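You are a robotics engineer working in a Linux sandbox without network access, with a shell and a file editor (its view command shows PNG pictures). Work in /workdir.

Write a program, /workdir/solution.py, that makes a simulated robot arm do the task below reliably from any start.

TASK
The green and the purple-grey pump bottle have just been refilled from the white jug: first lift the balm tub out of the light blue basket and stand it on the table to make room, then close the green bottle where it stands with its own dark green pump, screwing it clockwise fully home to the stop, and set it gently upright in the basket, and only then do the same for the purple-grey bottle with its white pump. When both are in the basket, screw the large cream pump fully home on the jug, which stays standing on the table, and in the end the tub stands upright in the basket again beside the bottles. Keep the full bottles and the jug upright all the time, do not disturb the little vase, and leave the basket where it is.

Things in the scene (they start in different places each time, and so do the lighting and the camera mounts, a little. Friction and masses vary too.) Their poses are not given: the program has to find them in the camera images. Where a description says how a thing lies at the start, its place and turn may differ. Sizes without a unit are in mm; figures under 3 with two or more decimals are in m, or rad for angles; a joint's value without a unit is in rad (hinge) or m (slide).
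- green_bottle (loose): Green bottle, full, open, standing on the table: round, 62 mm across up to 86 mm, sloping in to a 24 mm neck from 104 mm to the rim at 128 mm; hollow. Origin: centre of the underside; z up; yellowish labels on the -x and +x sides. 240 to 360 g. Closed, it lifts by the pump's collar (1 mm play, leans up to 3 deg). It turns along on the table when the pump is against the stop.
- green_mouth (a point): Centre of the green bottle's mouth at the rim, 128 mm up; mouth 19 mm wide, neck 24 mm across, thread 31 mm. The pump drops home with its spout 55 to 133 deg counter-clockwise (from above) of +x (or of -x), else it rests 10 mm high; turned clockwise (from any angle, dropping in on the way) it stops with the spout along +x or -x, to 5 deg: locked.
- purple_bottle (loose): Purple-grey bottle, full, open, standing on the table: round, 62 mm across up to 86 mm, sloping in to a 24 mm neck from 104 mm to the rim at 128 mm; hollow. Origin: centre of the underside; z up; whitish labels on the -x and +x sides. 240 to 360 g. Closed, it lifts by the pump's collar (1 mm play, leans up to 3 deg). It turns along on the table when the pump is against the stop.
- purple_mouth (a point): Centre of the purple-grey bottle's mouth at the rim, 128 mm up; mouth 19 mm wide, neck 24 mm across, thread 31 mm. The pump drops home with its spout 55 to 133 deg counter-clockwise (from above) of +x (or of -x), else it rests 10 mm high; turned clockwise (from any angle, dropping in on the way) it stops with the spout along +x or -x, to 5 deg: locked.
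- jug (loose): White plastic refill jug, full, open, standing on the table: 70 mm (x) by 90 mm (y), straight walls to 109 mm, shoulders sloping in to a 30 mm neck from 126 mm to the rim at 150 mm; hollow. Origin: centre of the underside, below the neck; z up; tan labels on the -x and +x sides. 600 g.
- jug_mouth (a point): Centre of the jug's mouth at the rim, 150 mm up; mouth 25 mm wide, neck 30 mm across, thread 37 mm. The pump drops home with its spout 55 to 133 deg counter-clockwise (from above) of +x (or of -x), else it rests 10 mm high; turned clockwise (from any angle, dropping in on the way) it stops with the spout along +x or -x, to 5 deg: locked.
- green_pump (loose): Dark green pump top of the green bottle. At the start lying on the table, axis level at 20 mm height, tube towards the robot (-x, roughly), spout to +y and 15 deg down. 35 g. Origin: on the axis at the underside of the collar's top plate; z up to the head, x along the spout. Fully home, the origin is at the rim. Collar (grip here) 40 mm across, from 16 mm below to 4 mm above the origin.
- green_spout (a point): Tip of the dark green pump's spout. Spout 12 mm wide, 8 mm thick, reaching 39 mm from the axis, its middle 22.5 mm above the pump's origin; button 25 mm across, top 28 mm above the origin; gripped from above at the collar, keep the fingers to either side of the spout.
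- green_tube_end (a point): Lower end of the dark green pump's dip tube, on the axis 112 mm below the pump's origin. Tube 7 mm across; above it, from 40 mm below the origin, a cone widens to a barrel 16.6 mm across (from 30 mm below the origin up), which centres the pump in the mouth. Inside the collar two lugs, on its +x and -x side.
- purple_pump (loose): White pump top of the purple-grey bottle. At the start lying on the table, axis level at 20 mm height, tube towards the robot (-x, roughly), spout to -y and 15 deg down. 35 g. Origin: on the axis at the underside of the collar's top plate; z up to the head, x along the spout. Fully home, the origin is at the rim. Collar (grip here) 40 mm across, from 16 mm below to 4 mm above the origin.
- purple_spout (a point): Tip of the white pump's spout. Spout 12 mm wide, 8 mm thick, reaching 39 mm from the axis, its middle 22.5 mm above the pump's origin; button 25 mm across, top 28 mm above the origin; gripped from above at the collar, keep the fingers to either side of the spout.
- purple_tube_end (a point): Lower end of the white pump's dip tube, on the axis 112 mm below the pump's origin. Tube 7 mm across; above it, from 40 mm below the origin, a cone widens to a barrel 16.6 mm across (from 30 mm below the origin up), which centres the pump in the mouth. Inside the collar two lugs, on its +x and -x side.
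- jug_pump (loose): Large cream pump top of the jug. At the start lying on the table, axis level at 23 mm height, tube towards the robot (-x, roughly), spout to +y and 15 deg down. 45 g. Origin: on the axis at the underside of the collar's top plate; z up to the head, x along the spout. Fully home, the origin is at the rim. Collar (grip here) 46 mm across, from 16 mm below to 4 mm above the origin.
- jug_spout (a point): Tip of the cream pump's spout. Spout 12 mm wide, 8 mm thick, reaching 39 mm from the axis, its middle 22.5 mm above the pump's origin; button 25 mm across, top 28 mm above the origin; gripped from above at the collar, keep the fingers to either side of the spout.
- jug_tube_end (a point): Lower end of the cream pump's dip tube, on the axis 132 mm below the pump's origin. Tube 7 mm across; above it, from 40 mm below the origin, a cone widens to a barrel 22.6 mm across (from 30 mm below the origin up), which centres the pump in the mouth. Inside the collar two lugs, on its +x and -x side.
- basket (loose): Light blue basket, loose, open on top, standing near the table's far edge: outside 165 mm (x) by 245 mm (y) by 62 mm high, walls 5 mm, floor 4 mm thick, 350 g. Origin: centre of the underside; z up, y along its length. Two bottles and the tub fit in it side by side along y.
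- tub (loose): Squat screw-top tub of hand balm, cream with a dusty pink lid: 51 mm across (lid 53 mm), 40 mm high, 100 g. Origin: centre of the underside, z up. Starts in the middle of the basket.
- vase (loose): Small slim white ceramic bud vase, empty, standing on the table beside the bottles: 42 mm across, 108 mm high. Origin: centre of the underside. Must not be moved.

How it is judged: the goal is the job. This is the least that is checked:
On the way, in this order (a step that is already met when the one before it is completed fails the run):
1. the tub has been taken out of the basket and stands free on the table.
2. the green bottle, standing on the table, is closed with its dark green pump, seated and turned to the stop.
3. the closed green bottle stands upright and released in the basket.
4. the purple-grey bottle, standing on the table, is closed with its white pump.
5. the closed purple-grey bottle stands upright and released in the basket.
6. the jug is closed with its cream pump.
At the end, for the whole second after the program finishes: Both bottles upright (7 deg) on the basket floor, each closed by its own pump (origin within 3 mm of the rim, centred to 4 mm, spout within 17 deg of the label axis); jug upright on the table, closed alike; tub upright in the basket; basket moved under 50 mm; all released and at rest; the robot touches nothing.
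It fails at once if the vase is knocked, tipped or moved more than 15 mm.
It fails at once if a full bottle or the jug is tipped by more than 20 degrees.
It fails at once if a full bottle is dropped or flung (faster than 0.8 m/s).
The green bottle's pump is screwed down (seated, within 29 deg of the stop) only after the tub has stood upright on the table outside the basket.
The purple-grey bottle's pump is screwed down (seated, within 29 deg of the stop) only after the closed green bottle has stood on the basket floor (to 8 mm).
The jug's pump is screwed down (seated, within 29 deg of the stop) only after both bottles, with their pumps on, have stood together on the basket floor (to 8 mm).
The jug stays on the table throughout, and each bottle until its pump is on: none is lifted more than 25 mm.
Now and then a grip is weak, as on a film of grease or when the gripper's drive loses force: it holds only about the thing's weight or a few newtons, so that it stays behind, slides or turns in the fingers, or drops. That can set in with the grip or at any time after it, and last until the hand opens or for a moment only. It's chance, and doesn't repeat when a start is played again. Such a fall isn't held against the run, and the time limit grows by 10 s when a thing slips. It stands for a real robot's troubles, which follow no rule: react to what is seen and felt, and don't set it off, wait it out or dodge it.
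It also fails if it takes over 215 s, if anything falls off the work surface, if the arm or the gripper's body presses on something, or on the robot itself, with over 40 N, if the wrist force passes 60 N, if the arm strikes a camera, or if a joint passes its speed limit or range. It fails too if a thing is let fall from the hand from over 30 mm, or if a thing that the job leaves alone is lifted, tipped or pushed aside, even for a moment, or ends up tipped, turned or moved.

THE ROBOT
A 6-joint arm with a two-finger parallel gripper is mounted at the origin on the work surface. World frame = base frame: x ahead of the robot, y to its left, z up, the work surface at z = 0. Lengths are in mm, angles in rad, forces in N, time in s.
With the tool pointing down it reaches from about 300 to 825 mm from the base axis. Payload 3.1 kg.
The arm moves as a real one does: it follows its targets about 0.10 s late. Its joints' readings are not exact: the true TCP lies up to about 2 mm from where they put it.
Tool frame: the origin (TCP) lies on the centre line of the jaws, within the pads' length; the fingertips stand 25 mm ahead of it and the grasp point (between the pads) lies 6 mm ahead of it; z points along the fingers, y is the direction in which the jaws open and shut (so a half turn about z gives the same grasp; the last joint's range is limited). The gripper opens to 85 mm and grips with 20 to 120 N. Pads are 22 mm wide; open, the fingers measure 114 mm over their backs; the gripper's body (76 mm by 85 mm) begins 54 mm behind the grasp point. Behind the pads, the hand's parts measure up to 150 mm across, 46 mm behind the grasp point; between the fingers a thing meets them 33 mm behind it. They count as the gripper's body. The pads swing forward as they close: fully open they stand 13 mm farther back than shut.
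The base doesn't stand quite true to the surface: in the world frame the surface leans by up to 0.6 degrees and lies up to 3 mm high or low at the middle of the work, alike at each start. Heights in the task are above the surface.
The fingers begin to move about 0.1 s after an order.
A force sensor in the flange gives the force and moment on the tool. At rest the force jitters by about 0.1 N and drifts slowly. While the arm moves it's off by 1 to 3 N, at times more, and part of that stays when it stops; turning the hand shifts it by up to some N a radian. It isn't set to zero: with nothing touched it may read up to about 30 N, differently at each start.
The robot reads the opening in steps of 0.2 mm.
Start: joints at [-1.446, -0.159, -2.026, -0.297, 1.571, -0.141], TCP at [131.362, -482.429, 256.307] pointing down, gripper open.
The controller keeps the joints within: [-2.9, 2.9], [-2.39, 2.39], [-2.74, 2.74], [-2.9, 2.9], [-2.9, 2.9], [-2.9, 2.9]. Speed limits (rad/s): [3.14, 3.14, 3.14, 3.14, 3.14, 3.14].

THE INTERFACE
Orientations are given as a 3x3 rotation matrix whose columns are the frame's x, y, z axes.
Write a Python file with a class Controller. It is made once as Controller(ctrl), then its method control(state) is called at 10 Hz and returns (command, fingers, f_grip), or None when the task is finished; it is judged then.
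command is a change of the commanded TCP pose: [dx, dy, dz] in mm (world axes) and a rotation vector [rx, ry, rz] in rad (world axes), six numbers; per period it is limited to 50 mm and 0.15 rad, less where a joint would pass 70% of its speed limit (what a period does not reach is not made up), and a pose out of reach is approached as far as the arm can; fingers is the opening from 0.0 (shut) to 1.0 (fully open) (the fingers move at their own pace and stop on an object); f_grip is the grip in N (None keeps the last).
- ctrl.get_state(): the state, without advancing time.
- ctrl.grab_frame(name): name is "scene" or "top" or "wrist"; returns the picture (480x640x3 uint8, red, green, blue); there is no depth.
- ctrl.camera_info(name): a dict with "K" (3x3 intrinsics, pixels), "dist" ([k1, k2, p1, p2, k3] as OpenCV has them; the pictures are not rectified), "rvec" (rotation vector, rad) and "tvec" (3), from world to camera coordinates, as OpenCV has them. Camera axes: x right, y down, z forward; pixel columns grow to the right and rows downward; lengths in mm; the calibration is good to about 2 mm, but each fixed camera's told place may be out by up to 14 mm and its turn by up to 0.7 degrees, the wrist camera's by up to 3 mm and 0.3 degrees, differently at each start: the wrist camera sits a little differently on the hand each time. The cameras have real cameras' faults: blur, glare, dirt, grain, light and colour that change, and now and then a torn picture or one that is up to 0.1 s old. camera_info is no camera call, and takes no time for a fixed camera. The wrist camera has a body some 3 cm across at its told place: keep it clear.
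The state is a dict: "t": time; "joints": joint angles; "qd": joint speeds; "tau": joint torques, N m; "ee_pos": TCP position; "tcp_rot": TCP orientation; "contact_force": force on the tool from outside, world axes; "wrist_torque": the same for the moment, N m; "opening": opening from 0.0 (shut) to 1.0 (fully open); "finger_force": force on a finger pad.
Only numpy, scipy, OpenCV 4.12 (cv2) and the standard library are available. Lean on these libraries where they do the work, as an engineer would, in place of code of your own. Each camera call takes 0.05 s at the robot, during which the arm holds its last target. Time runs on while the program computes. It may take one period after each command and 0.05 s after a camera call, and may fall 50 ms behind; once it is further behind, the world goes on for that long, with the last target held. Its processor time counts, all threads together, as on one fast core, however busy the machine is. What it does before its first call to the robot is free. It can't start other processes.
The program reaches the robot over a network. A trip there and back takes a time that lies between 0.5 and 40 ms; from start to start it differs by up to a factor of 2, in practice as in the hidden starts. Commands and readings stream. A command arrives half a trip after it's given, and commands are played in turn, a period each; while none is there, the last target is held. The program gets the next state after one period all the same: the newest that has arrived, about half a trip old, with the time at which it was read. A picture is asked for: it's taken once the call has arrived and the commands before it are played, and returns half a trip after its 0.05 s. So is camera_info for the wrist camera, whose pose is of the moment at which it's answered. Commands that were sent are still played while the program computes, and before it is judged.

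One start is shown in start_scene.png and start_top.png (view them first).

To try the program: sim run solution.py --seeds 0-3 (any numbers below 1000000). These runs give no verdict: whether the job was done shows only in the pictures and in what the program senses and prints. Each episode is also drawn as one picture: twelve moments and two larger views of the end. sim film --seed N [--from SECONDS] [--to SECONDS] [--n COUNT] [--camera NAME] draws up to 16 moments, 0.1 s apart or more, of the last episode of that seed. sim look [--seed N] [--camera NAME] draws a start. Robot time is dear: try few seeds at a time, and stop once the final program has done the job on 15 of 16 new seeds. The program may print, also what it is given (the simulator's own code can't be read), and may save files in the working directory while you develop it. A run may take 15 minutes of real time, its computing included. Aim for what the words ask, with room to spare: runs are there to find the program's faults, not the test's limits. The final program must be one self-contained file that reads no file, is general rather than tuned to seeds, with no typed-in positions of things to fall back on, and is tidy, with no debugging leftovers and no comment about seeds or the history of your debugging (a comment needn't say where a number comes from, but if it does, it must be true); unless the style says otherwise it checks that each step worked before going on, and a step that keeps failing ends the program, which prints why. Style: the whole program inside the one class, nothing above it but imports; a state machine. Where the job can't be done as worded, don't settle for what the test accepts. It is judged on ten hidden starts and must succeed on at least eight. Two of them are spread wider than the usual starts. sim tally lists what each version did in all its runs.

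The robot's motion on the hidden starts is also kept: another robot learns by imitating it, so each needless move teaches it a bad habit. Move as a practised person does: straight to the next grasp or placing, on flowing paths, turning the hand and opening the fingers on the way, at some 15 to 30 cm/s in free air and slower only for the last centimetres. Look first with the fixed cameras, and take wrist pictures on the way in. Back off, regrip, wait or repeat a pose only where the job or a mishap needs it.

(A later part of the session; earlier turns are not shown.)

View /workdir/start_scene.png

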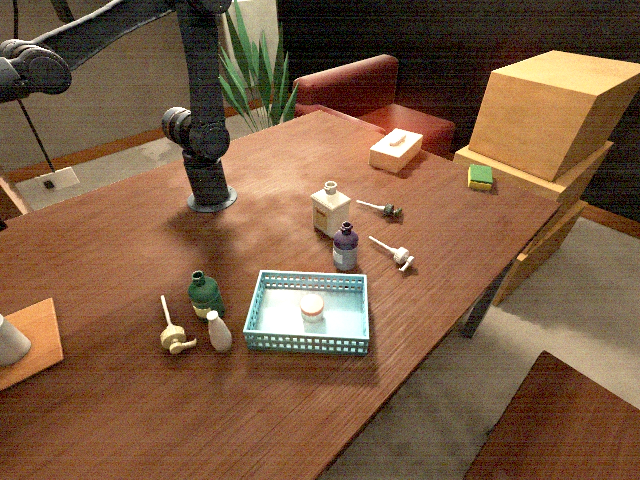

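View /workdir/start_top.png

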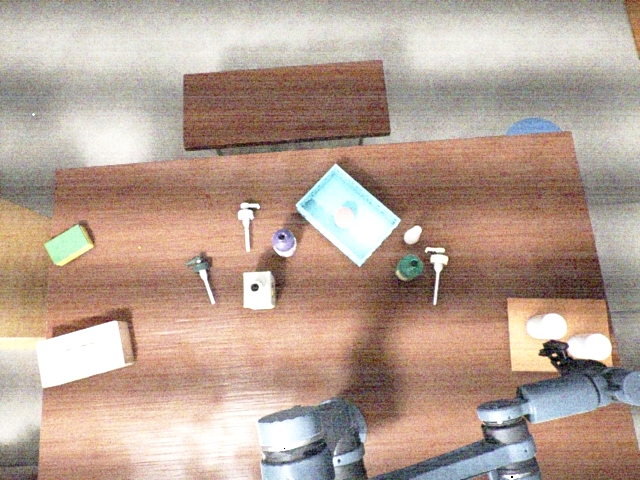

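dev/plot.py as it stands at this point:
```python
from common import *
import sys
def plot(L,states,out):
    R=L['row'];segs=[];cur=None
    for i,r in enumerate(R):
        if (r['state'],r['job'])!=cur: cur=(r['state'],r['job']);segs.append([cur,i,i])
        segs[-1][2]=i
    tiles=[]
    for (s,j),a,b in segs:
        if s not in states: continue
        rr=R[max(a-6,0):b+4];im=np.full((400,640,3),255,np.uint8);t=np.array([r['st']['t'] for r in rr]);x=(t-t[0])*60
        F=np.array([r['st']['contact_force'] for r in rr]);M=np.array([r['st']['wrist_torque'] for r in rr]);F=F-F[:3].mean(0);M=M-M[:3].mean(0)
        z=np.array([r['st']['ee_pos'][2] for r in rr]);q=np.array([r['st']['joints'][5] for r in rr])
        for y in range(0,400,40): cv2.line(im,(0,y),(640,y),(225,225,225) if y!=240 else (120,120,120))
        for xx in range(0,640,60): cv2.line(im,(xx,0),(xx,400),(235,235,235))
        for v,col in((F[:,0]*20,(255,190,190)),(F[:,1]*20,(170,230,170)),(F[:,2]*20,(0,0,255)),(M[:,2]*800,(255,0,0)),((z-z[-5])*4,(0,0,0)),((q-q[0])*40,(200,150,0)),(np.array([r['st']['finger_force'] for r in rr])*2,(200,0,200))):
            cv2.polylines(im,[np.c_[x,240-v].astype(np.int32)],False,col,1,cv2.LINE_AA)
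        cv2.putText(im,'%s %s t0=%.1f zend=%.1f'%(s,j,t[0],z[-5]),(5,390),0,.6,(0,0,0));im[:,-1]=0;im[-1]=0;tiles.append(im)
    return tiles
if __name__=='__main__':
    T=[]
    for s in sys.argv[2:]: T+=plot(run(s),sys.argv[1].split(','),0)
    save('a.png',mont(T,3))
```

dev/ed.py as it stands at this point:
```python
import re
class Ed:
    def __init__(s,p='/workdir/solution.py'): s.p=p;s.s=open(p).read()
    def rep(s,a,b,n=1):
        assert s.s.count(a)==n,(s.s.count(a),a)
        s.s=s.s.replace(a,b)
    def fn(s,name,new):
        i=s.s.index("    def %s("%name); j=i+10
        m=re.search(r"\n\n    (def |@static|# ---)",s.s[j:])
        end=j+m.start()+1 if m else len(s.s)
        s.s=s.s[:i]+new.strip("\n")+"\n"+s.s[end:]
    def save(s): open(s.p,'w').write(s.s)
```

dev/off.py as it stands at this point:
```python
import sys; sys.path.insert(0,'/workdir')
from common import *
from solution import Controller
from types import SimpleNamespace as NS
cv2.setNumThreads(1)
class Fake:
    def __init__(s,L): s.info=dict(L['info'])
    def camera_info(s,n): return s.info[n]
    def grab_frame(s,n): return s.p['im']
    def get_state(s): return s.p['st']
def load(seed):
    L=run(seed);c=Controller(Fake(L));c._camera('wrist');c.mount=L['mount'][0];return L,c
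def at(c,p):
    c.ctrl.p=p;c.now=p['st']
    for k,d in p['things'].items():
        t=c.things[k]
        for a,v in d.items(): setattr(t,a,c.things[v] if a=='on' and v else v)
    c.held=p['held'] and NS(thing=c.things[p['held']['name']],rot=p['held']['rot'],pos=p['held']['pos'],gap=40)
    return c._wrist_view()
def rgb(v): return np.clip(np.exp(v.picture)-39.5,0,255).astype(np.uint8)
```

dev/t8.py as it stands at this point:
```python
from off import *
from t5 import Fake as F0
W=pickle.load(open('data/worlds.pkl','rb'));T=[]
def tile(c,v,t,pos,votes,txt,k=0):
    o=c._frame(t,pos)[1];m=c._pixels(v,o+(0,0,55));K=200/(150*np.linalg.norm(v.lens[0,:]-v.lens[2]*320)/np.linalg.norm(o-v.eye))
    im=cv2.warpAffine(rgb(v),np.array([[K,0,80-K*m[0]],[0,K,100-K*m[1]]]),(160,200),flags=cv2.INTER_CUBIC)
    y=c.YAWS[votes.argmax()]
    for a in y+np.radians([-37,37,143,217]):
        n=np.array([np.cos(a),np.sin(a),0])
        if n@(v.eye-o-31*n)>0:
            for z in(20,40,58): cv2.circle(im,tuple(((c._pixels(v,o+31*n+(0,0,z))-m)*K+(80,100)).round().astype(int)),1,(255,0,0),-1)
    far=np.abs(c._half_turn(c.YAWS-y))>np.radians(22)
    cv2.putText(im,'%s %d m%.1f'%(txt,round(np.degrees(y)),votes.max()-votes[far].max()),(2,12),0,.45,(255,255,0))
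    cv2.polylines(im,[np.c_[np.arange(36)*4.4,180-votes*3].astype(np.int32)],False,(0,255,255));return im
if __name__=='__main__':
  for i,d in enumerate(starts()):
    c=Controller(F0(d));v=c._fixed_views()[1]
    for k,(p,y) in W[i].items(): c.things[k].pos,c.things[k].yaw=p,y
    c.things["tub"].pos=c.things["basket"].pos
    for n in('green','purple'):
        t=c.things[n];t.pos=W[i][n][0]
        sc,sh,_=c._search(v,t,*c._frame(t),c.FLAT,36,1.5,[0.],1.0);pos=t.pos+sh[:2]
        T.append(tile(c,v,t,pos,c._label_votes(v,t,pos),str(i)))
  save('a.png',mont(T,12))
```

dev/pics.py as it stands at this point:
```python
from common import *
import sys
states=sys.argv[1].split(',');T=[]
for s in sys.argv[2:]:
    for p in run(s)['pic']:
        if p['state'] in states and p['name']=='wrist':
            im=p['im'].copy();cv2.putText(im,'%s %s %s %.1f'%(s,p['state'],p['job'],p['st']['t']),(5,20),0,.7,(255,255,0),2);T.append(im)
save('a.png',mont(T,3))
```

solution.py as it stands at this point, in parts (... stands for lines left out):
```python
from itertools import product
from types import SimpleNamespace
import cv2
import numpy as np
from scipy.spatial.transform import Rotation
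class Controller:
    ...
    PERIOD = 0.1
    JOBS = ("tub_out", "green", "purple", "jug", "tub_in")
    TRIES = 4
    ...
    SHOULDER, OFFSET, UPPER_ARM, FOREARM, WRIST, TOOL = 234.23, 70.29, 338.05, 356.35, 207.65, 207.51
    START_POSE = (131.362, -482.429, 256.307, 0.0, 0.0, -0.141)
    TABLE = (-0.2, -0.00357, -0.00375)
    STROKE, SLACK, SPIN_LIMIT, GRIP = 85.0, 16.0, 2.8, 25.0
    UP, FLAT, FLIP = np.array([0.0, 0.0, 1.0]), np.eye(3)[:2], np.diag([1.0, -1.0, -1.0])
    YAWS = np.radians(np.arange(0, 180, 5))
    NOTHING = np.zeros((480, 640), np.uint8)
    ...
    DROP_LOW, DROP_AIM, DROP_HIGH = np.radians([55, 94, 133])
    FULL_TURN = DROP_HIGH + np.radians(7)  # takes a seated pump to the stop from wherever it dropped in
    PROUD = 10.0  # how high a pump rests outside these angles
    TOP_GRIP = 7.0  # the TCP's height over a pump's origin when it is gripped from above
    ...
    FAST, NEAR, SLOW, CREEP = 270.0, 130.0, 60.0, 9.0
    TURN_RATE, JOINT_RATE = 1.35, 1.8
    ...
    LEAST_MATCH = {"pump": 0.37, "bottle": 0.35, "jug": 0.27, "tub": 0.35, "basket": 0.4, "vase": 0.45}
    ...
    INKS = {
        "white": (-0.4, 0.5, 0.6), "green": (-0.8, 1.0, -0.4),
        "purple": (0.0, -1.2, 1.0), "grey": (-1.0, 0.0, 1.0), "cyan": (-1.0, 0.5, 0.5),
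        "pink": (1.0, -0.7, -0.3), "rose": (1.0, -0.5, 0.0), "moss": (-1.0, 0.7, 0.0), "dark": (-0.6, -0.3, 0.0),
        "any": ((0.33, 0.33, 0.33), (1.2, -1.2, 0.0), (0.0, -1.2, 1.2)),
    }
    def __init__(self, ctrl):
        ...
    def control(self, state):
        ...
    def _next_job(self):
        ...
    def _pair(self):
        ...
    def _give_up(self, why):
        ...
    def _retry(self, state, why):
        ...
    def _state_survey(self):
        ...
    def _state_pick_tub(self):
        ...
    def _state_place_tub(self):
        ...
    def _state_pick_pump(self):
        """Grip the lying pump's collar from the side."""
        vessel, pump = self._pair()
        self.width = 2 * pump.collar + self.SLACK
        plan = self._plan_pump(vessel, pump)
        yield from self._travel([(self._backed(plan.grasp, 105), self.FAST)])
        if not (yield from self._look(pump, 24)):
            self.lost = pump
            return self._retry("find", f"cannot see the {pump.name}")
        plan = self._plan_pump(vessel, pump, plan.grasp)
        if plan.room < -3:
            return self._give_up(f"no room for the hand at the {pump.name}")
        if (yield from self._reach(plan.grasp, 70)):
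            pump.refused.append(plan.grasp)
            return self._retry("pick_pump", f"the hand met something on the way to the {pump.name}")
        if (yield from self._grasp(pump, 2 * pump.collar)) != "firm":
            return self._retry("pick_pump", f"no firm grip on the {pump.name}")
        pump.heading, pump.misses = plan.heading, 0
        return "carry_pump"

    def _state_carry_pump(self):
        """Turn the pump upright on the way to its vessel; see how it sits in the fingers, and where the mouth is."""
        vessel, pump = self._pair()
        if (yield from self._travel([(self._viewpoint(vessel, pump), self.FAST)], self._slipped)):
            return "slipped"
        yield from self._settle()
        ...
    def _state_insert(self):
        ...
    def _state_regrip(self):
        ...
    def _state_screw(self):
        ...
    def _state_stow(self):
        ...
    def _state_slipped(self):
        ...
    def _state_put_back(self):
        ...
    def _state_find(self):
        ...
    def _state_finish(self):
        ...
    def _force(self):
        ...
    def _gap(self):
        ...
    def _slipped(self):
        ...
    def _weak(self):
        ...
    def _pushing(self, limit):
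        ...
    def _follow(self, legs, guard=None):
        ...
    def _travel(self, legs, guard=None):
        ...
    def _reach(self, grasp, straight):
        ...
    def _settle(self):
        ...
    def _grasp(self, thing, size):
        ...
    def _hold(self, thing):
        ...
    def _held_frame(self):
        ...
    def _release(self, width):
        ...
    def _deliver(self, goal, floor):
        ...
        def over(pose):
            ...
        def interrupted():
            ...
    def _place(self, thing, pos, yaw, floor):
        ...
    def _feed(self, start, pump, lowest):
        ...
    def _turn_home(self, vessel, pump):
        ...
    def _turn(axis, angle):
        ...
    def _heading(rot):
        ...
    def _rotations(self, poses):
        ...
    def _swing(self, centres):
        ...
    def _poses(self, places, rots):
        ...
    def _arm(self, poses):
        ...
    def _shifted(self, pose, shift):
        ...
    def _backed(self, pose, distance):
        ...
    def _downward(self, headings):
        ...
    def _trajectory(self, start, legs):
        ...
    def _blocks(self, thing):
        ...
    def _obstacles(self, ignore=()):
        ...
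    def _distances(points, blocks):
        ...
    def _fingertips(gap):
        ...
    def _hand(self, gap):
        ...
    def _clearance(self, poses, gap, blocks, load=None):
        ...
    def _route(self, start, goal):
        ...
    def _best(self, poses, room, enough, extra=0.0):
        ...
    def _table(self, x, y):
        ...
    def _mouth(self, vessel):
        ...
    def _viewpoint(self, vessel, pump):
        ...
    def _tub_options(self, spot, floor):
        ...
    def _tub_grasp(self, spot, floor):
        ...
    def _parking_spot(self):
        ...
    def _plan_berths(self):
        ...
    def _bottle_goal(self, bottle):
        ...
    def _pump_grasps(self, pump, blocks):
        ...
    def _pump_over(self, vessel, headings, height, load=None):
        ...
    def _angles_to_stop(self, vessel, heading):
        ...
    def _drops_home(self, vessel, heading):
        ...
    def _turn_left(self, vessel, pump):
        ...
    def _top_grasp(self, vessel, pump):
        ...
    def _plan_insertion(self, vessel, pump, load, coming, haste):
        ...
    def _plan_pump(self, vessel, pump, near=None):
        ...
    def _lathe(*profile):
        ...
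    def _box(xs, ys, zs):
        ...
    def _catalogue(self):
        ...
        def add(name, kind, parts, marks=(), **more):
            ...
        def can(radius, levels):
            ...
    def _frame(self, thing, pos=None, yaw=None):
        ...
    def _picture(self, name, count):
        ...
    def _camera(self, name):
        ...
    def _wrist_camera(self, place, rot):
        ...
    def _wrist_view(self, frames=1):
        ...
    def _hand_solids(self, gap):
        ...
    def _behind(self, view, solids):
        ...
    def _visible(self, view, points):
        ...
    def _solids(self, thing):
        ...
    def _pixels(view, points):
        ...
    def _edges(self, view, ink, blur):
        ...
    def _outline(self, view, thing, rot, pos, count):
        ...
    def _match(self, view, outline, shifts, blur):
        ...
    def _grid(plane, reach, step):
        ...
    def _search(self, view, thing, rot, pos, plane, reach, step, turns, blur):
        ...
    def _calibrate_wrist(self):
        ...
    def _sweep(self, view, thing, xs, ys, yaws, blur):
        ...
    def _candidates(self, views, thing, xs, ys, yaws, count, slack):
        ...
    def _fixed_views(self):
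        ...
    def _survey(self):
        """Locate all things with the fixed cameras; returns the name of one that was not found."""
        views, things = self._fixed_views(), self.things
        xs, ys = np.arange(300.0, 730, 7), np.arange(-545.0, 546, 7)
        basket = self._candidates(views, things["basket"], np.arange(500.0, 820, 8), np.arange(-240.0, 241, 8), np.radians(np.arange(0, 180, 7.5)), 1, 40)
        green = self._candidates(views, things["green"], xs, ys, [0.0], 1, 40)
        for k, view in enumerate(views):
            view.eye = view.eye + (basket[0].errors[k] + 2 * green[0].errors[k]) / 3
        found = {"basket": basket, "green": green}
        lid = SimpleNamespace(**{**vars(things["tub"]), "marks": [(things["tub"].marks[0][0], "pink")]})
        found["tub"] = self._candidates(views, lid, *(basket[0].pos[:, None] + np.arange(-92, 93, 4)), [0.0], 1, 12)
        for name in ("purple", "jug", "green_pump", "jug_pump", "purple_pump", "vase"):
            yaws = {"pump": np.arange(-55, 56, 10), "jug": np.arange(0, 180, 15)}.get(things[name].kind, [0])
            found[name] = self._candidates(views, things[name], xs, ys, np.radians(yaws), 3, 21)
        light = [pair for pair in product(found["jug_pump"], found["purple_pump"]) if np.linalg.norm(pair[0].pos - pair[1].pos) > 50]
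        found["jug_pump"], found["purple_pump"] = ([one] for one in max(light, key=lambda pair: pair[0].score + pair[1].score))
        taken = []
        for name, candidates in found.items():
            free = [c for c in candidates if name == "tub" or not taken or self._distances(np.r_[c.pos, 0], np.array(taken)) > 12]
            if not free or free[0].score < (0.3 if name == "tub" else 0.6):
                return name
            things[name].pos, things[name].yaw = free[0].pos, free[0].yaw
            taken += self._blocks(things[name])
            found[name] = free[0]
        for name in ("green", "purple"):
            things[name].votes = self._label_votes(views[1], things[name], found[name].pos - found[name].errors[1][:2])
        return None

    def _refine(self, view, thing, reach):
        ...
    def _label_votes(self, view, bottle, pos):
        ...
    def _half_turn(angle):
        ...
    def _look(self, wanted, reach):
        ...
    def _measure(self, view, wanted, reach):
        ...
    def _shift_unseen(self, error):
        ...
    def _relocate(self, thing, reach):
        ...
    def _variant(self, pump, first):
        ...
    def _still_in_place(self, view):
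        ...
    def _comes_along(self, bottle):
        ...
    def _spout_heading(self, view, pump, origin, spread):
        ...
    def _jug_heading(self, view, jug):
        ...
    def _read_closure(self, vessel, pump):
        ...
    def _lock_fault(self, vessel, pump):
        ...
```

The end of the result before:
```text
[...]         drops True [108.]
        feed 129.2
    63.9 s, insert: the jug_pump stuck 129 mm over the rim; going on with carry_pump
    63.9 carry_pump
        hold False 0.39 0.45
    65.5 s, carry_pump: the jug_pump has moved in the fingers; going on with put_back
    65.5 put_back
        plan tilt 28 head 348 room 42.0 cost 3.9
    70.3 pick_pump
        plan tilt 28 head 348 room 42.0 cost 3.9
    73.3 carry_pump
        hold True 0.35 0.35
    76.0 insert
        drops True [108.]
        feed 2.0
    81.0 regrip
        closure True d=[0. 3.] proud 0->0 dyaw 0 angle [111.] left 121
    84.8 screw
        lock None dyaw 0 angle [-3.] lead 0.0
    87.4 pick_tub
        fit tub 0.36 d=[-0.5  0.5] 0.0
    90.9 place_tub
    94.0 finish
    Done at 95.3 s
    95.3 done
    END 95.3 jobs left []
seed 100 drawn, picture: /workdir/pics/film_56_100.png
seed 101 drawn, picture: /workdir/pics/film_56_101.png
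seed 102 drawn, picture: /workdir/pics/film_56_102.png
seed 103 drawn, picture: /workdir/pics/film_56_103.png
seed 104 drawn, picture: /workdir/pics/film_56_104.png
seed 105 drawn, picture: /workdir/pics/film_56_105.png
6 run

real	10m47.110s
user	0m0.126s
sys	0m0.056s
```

```bash
cd /workdir/dev; cat > u9.py <<'E'
from plot import *
T=[]
for s in (100,103,104,105):
    L=run(s);L['row']=[r for r in L['row'] if r['job']=='green' and r['st']['t']<42];T+=plot(L,['insert','screw'],0)[:3]
    while len(T)%3: T.append(T[0]*0)
save('b.png',mont(T,3))
T=[]
for s in (100,103,104,105):
    P=[p for p in run(s)['pic'] if p['name']=='wrist' and p['job']=='green' and p['state'] in('carry_pump','regrip','screw')][:4]
    for p in P:
        im=p['im'][100:,80:560].copy();cv2.putText(im,'%s %s %.1f'%(s,p['state'],p['st']['t']),(5,20),0,.7,(255,255,0),2);T.append(im)
    while len(T)%4: T.append(T[0]*0)
save('a.png',mont(T,4))
E
python3 u9.py
```

View /workdir/dev/a.png

View /workdir/dev/b.png

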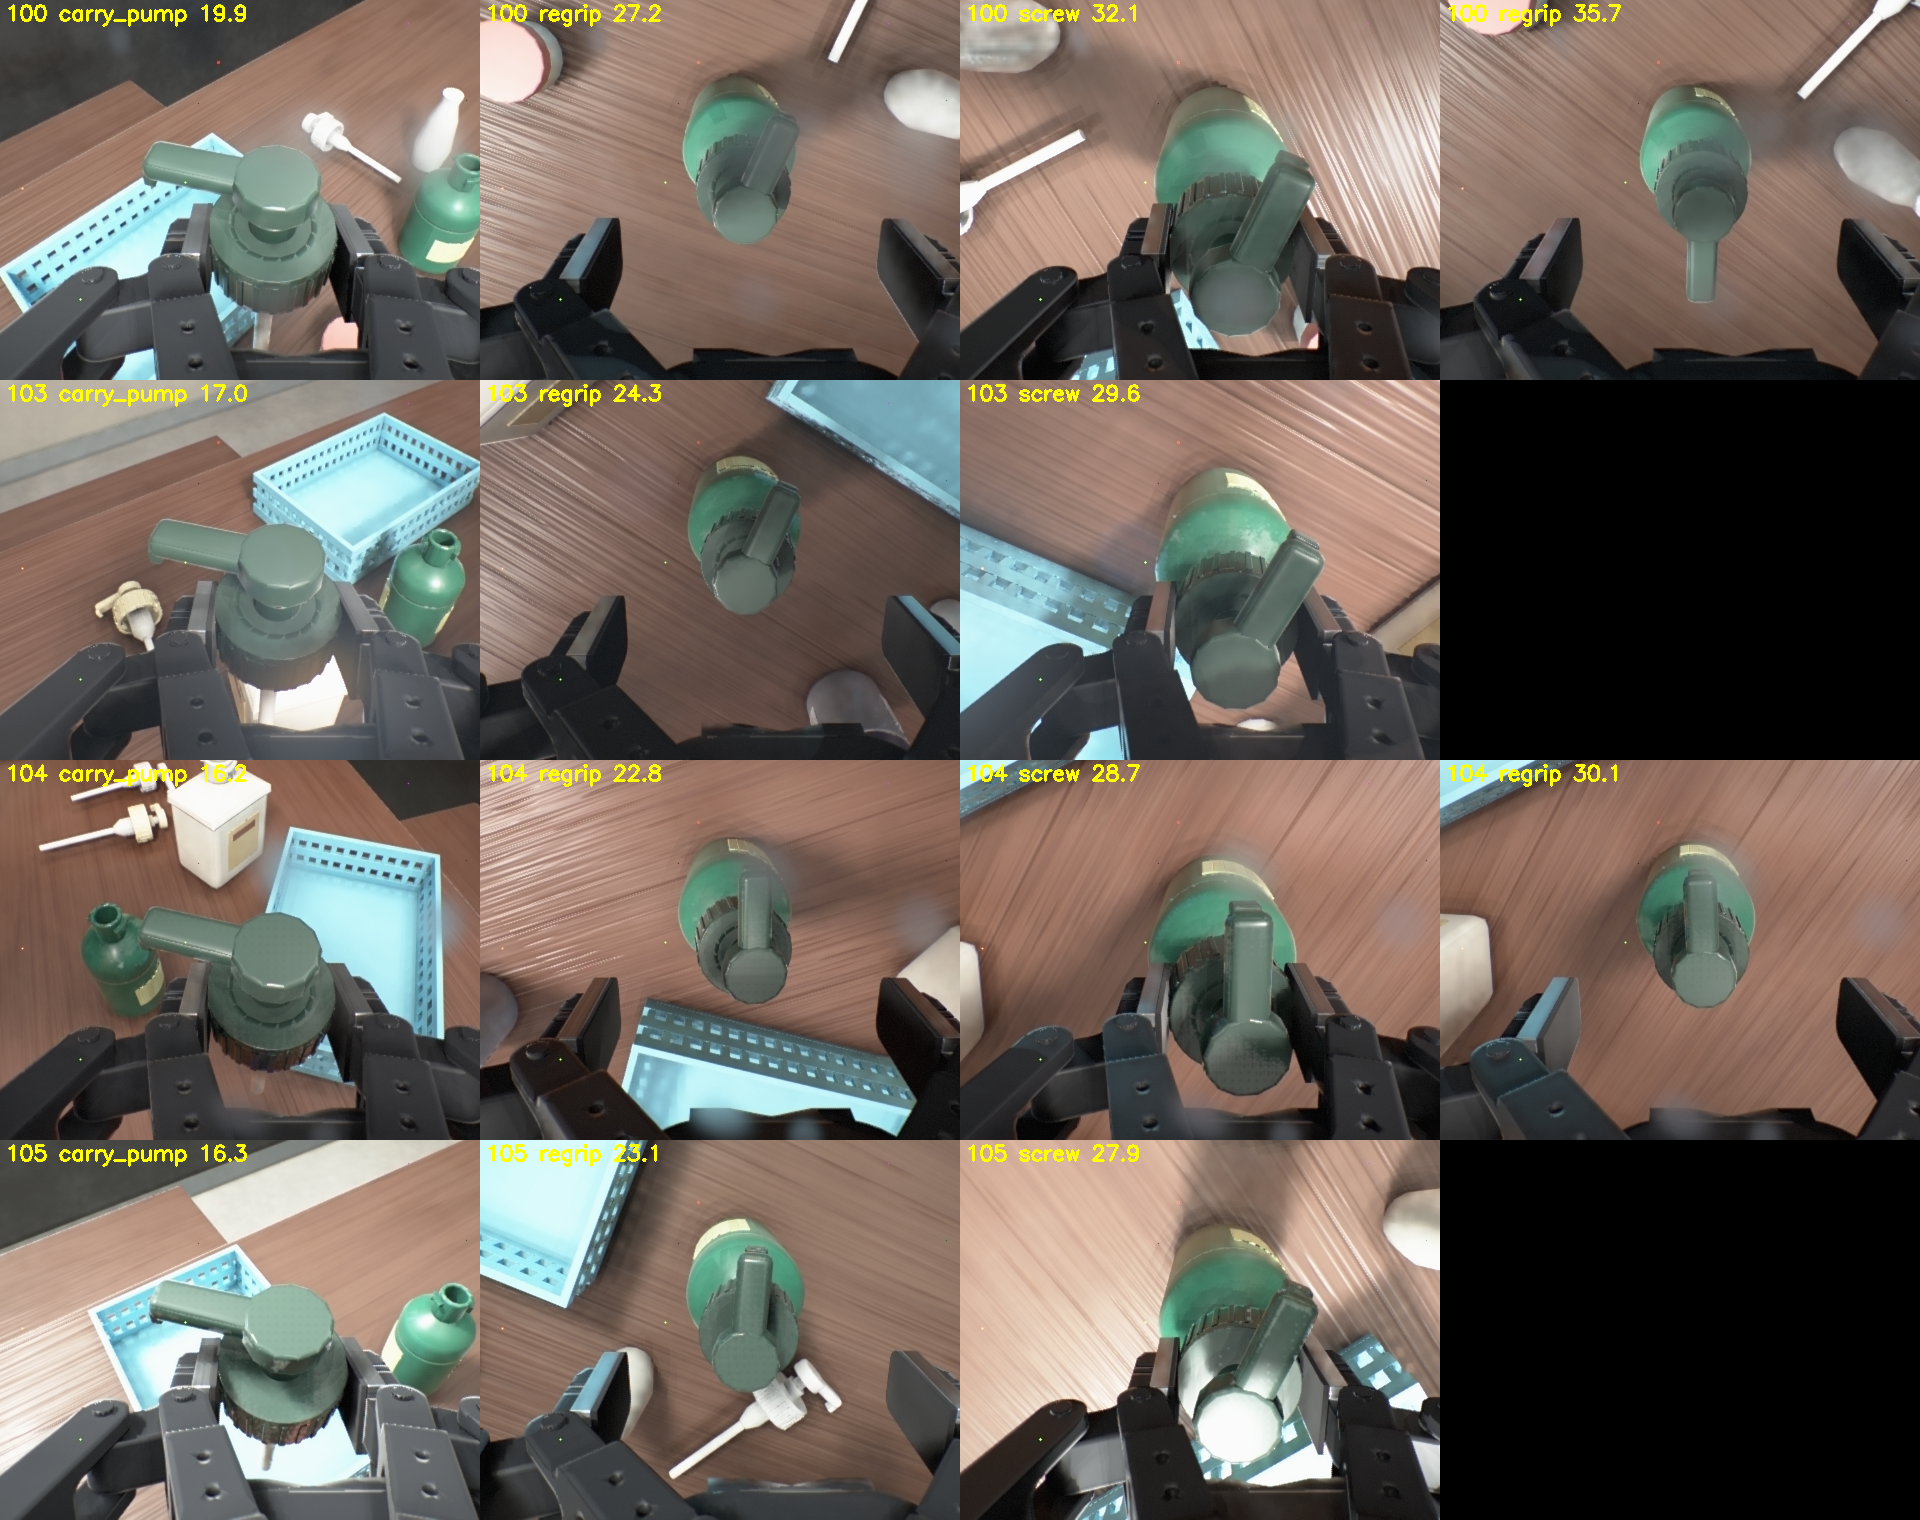

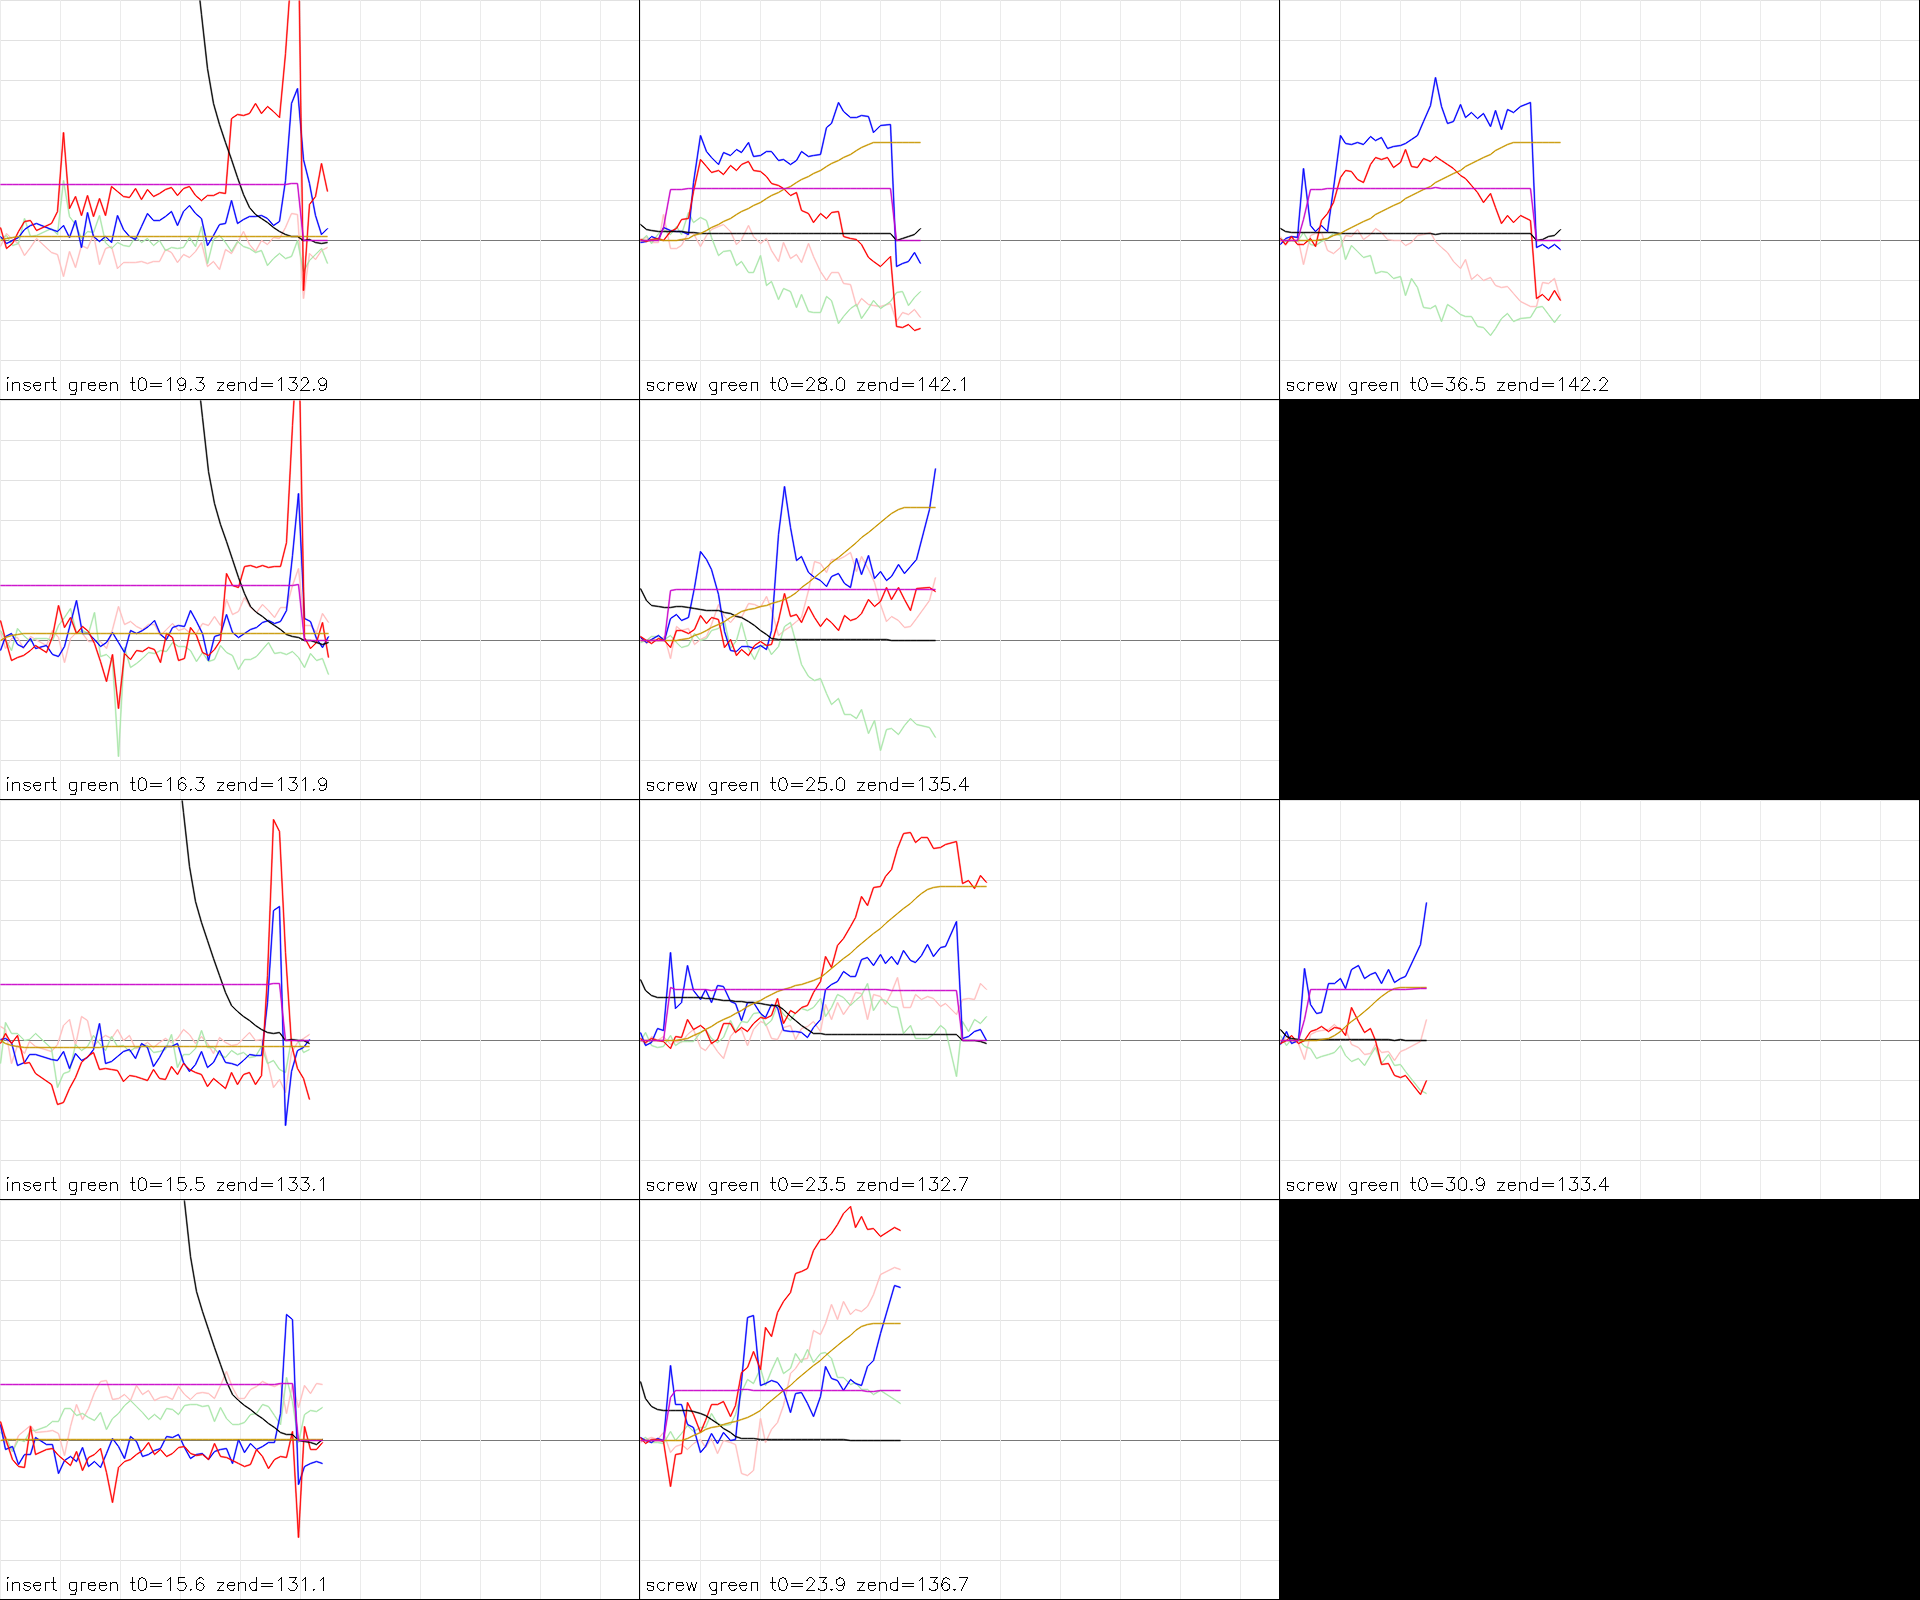

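```bash
cd /workdir/dev; python3 - <<'E'
from ed import Ed
e=Ed()
e.rep('''        for name in ("green", "purple"):
            things[name].votes = self._label_votes(views[1], things[name], found[name].pos - found[name].errors[1][:2])
''','''        for bottle in (things["green"], things["purple"]):
            shift = self._search(views[1], bottle, *self._frame(bottle), self.FLAT, 24.0, 1.0, [0.0], 1.0)[1]
            bottle.votes = self._label_votes(views[1], bottle, bottle.pos + shift[:2])
''')
e.rep("            found[name] = free[0]\n","")
e.save()
E
cat > u10.py <<'E'
from off import *
from t8 import tile
import sys
T=[]
class F(Fake):
    def grab_frame(s,n): return s.pics[n].pop(0) if n in s.pics else s.p['im']
for s in (100,101,102,103,104,105,1,5,6,0):
    L=run(s);f=F(L);c=Controller(f);c._camera('wrist');c.mount=L['mount'][0]
    f.pics={n:[p['im'] for p in L['pic'] if p['name']==n] for n in('top','scene')}
    orig=c._label_votes;rec=[]
    def lv(v,b,pos):
        r=orig(v,b,pos);rec.append(tile(c,v,b,pos,r,'%s'%s));return r
    c._label_votes=lv;c._survey();G=[rec[0]];P=[rec[1]]
    for p in L['pic']:
        if p['name']=='wrist' and p['job'] in('green','purple') and p['state'] in('carry_pump','regrip','screw'):
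            X=G if p['job']=='green' else P
            if len(X)>3: continue
            v=at(c,p);b=c.things[p['job']];pu=c.things[p['job']+'_pump']
            if p['state']=='carry_pump':
                rot,pos=c._held_frame();v=c._behind(v,[k@rot.T+pos for k,_ in pu.parts]);b.pos=c._refine(v,b,20)[1]
            else:
                if p['state']=='screw': b.pos=pu.pos=p['st']['ee_pos'][:2];pu.yaw=c._heading(c._held_frame()[0])
                v=c._behind(v,c._solids(pu)[2:])
            lv(v,b,b.pos);X.append(rec[-1])
    for X in(G,P): T+=X+[X[0]*0]*(4-len(X))
    gaps=[];last=None
    for r in L['row']:
        if r['state']=='screw' and last!='screw': gaps.append((r['job'],round(r['st']['opening']*85,1)))
        last=r['state']
    print(s,gaps)
save('a.png',mont(T,8))
E
python3 u10.py
```

View /workdir/dev/a.png

```text
100 [('green', 39.1), ('green', 39.1), ('green', 39.1), ('green', 39.1)]
101 [('green', 39.1), ('purple', 39.3), ('jug', 45.4)]
102 [('green', 39.1), ('purple', 39.1), ('jug', 45.4)]
103 [('green', 39.5), ('purple', 39.1), ('jug', 45.4)]
104 [('green', 39.7), ('green', 39.1), ('purple', 39.3), ('jug', 45.4)]
105 [('green', 39.5), ('purple', 39.3), ('jug', 45.4)]
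1 [('green', 39.5), ('purple', 38.7), ('jug', 45.4)]
5 [('green', 39.1), ('purple', 39.3), ('jug', 45.4)]
6 [('green', 39.1), ('purple', 38.7), ('purple', 38.9), ('jug', 45.4)]
0 [('green', 39.1), ('purple', 39.1)]
```

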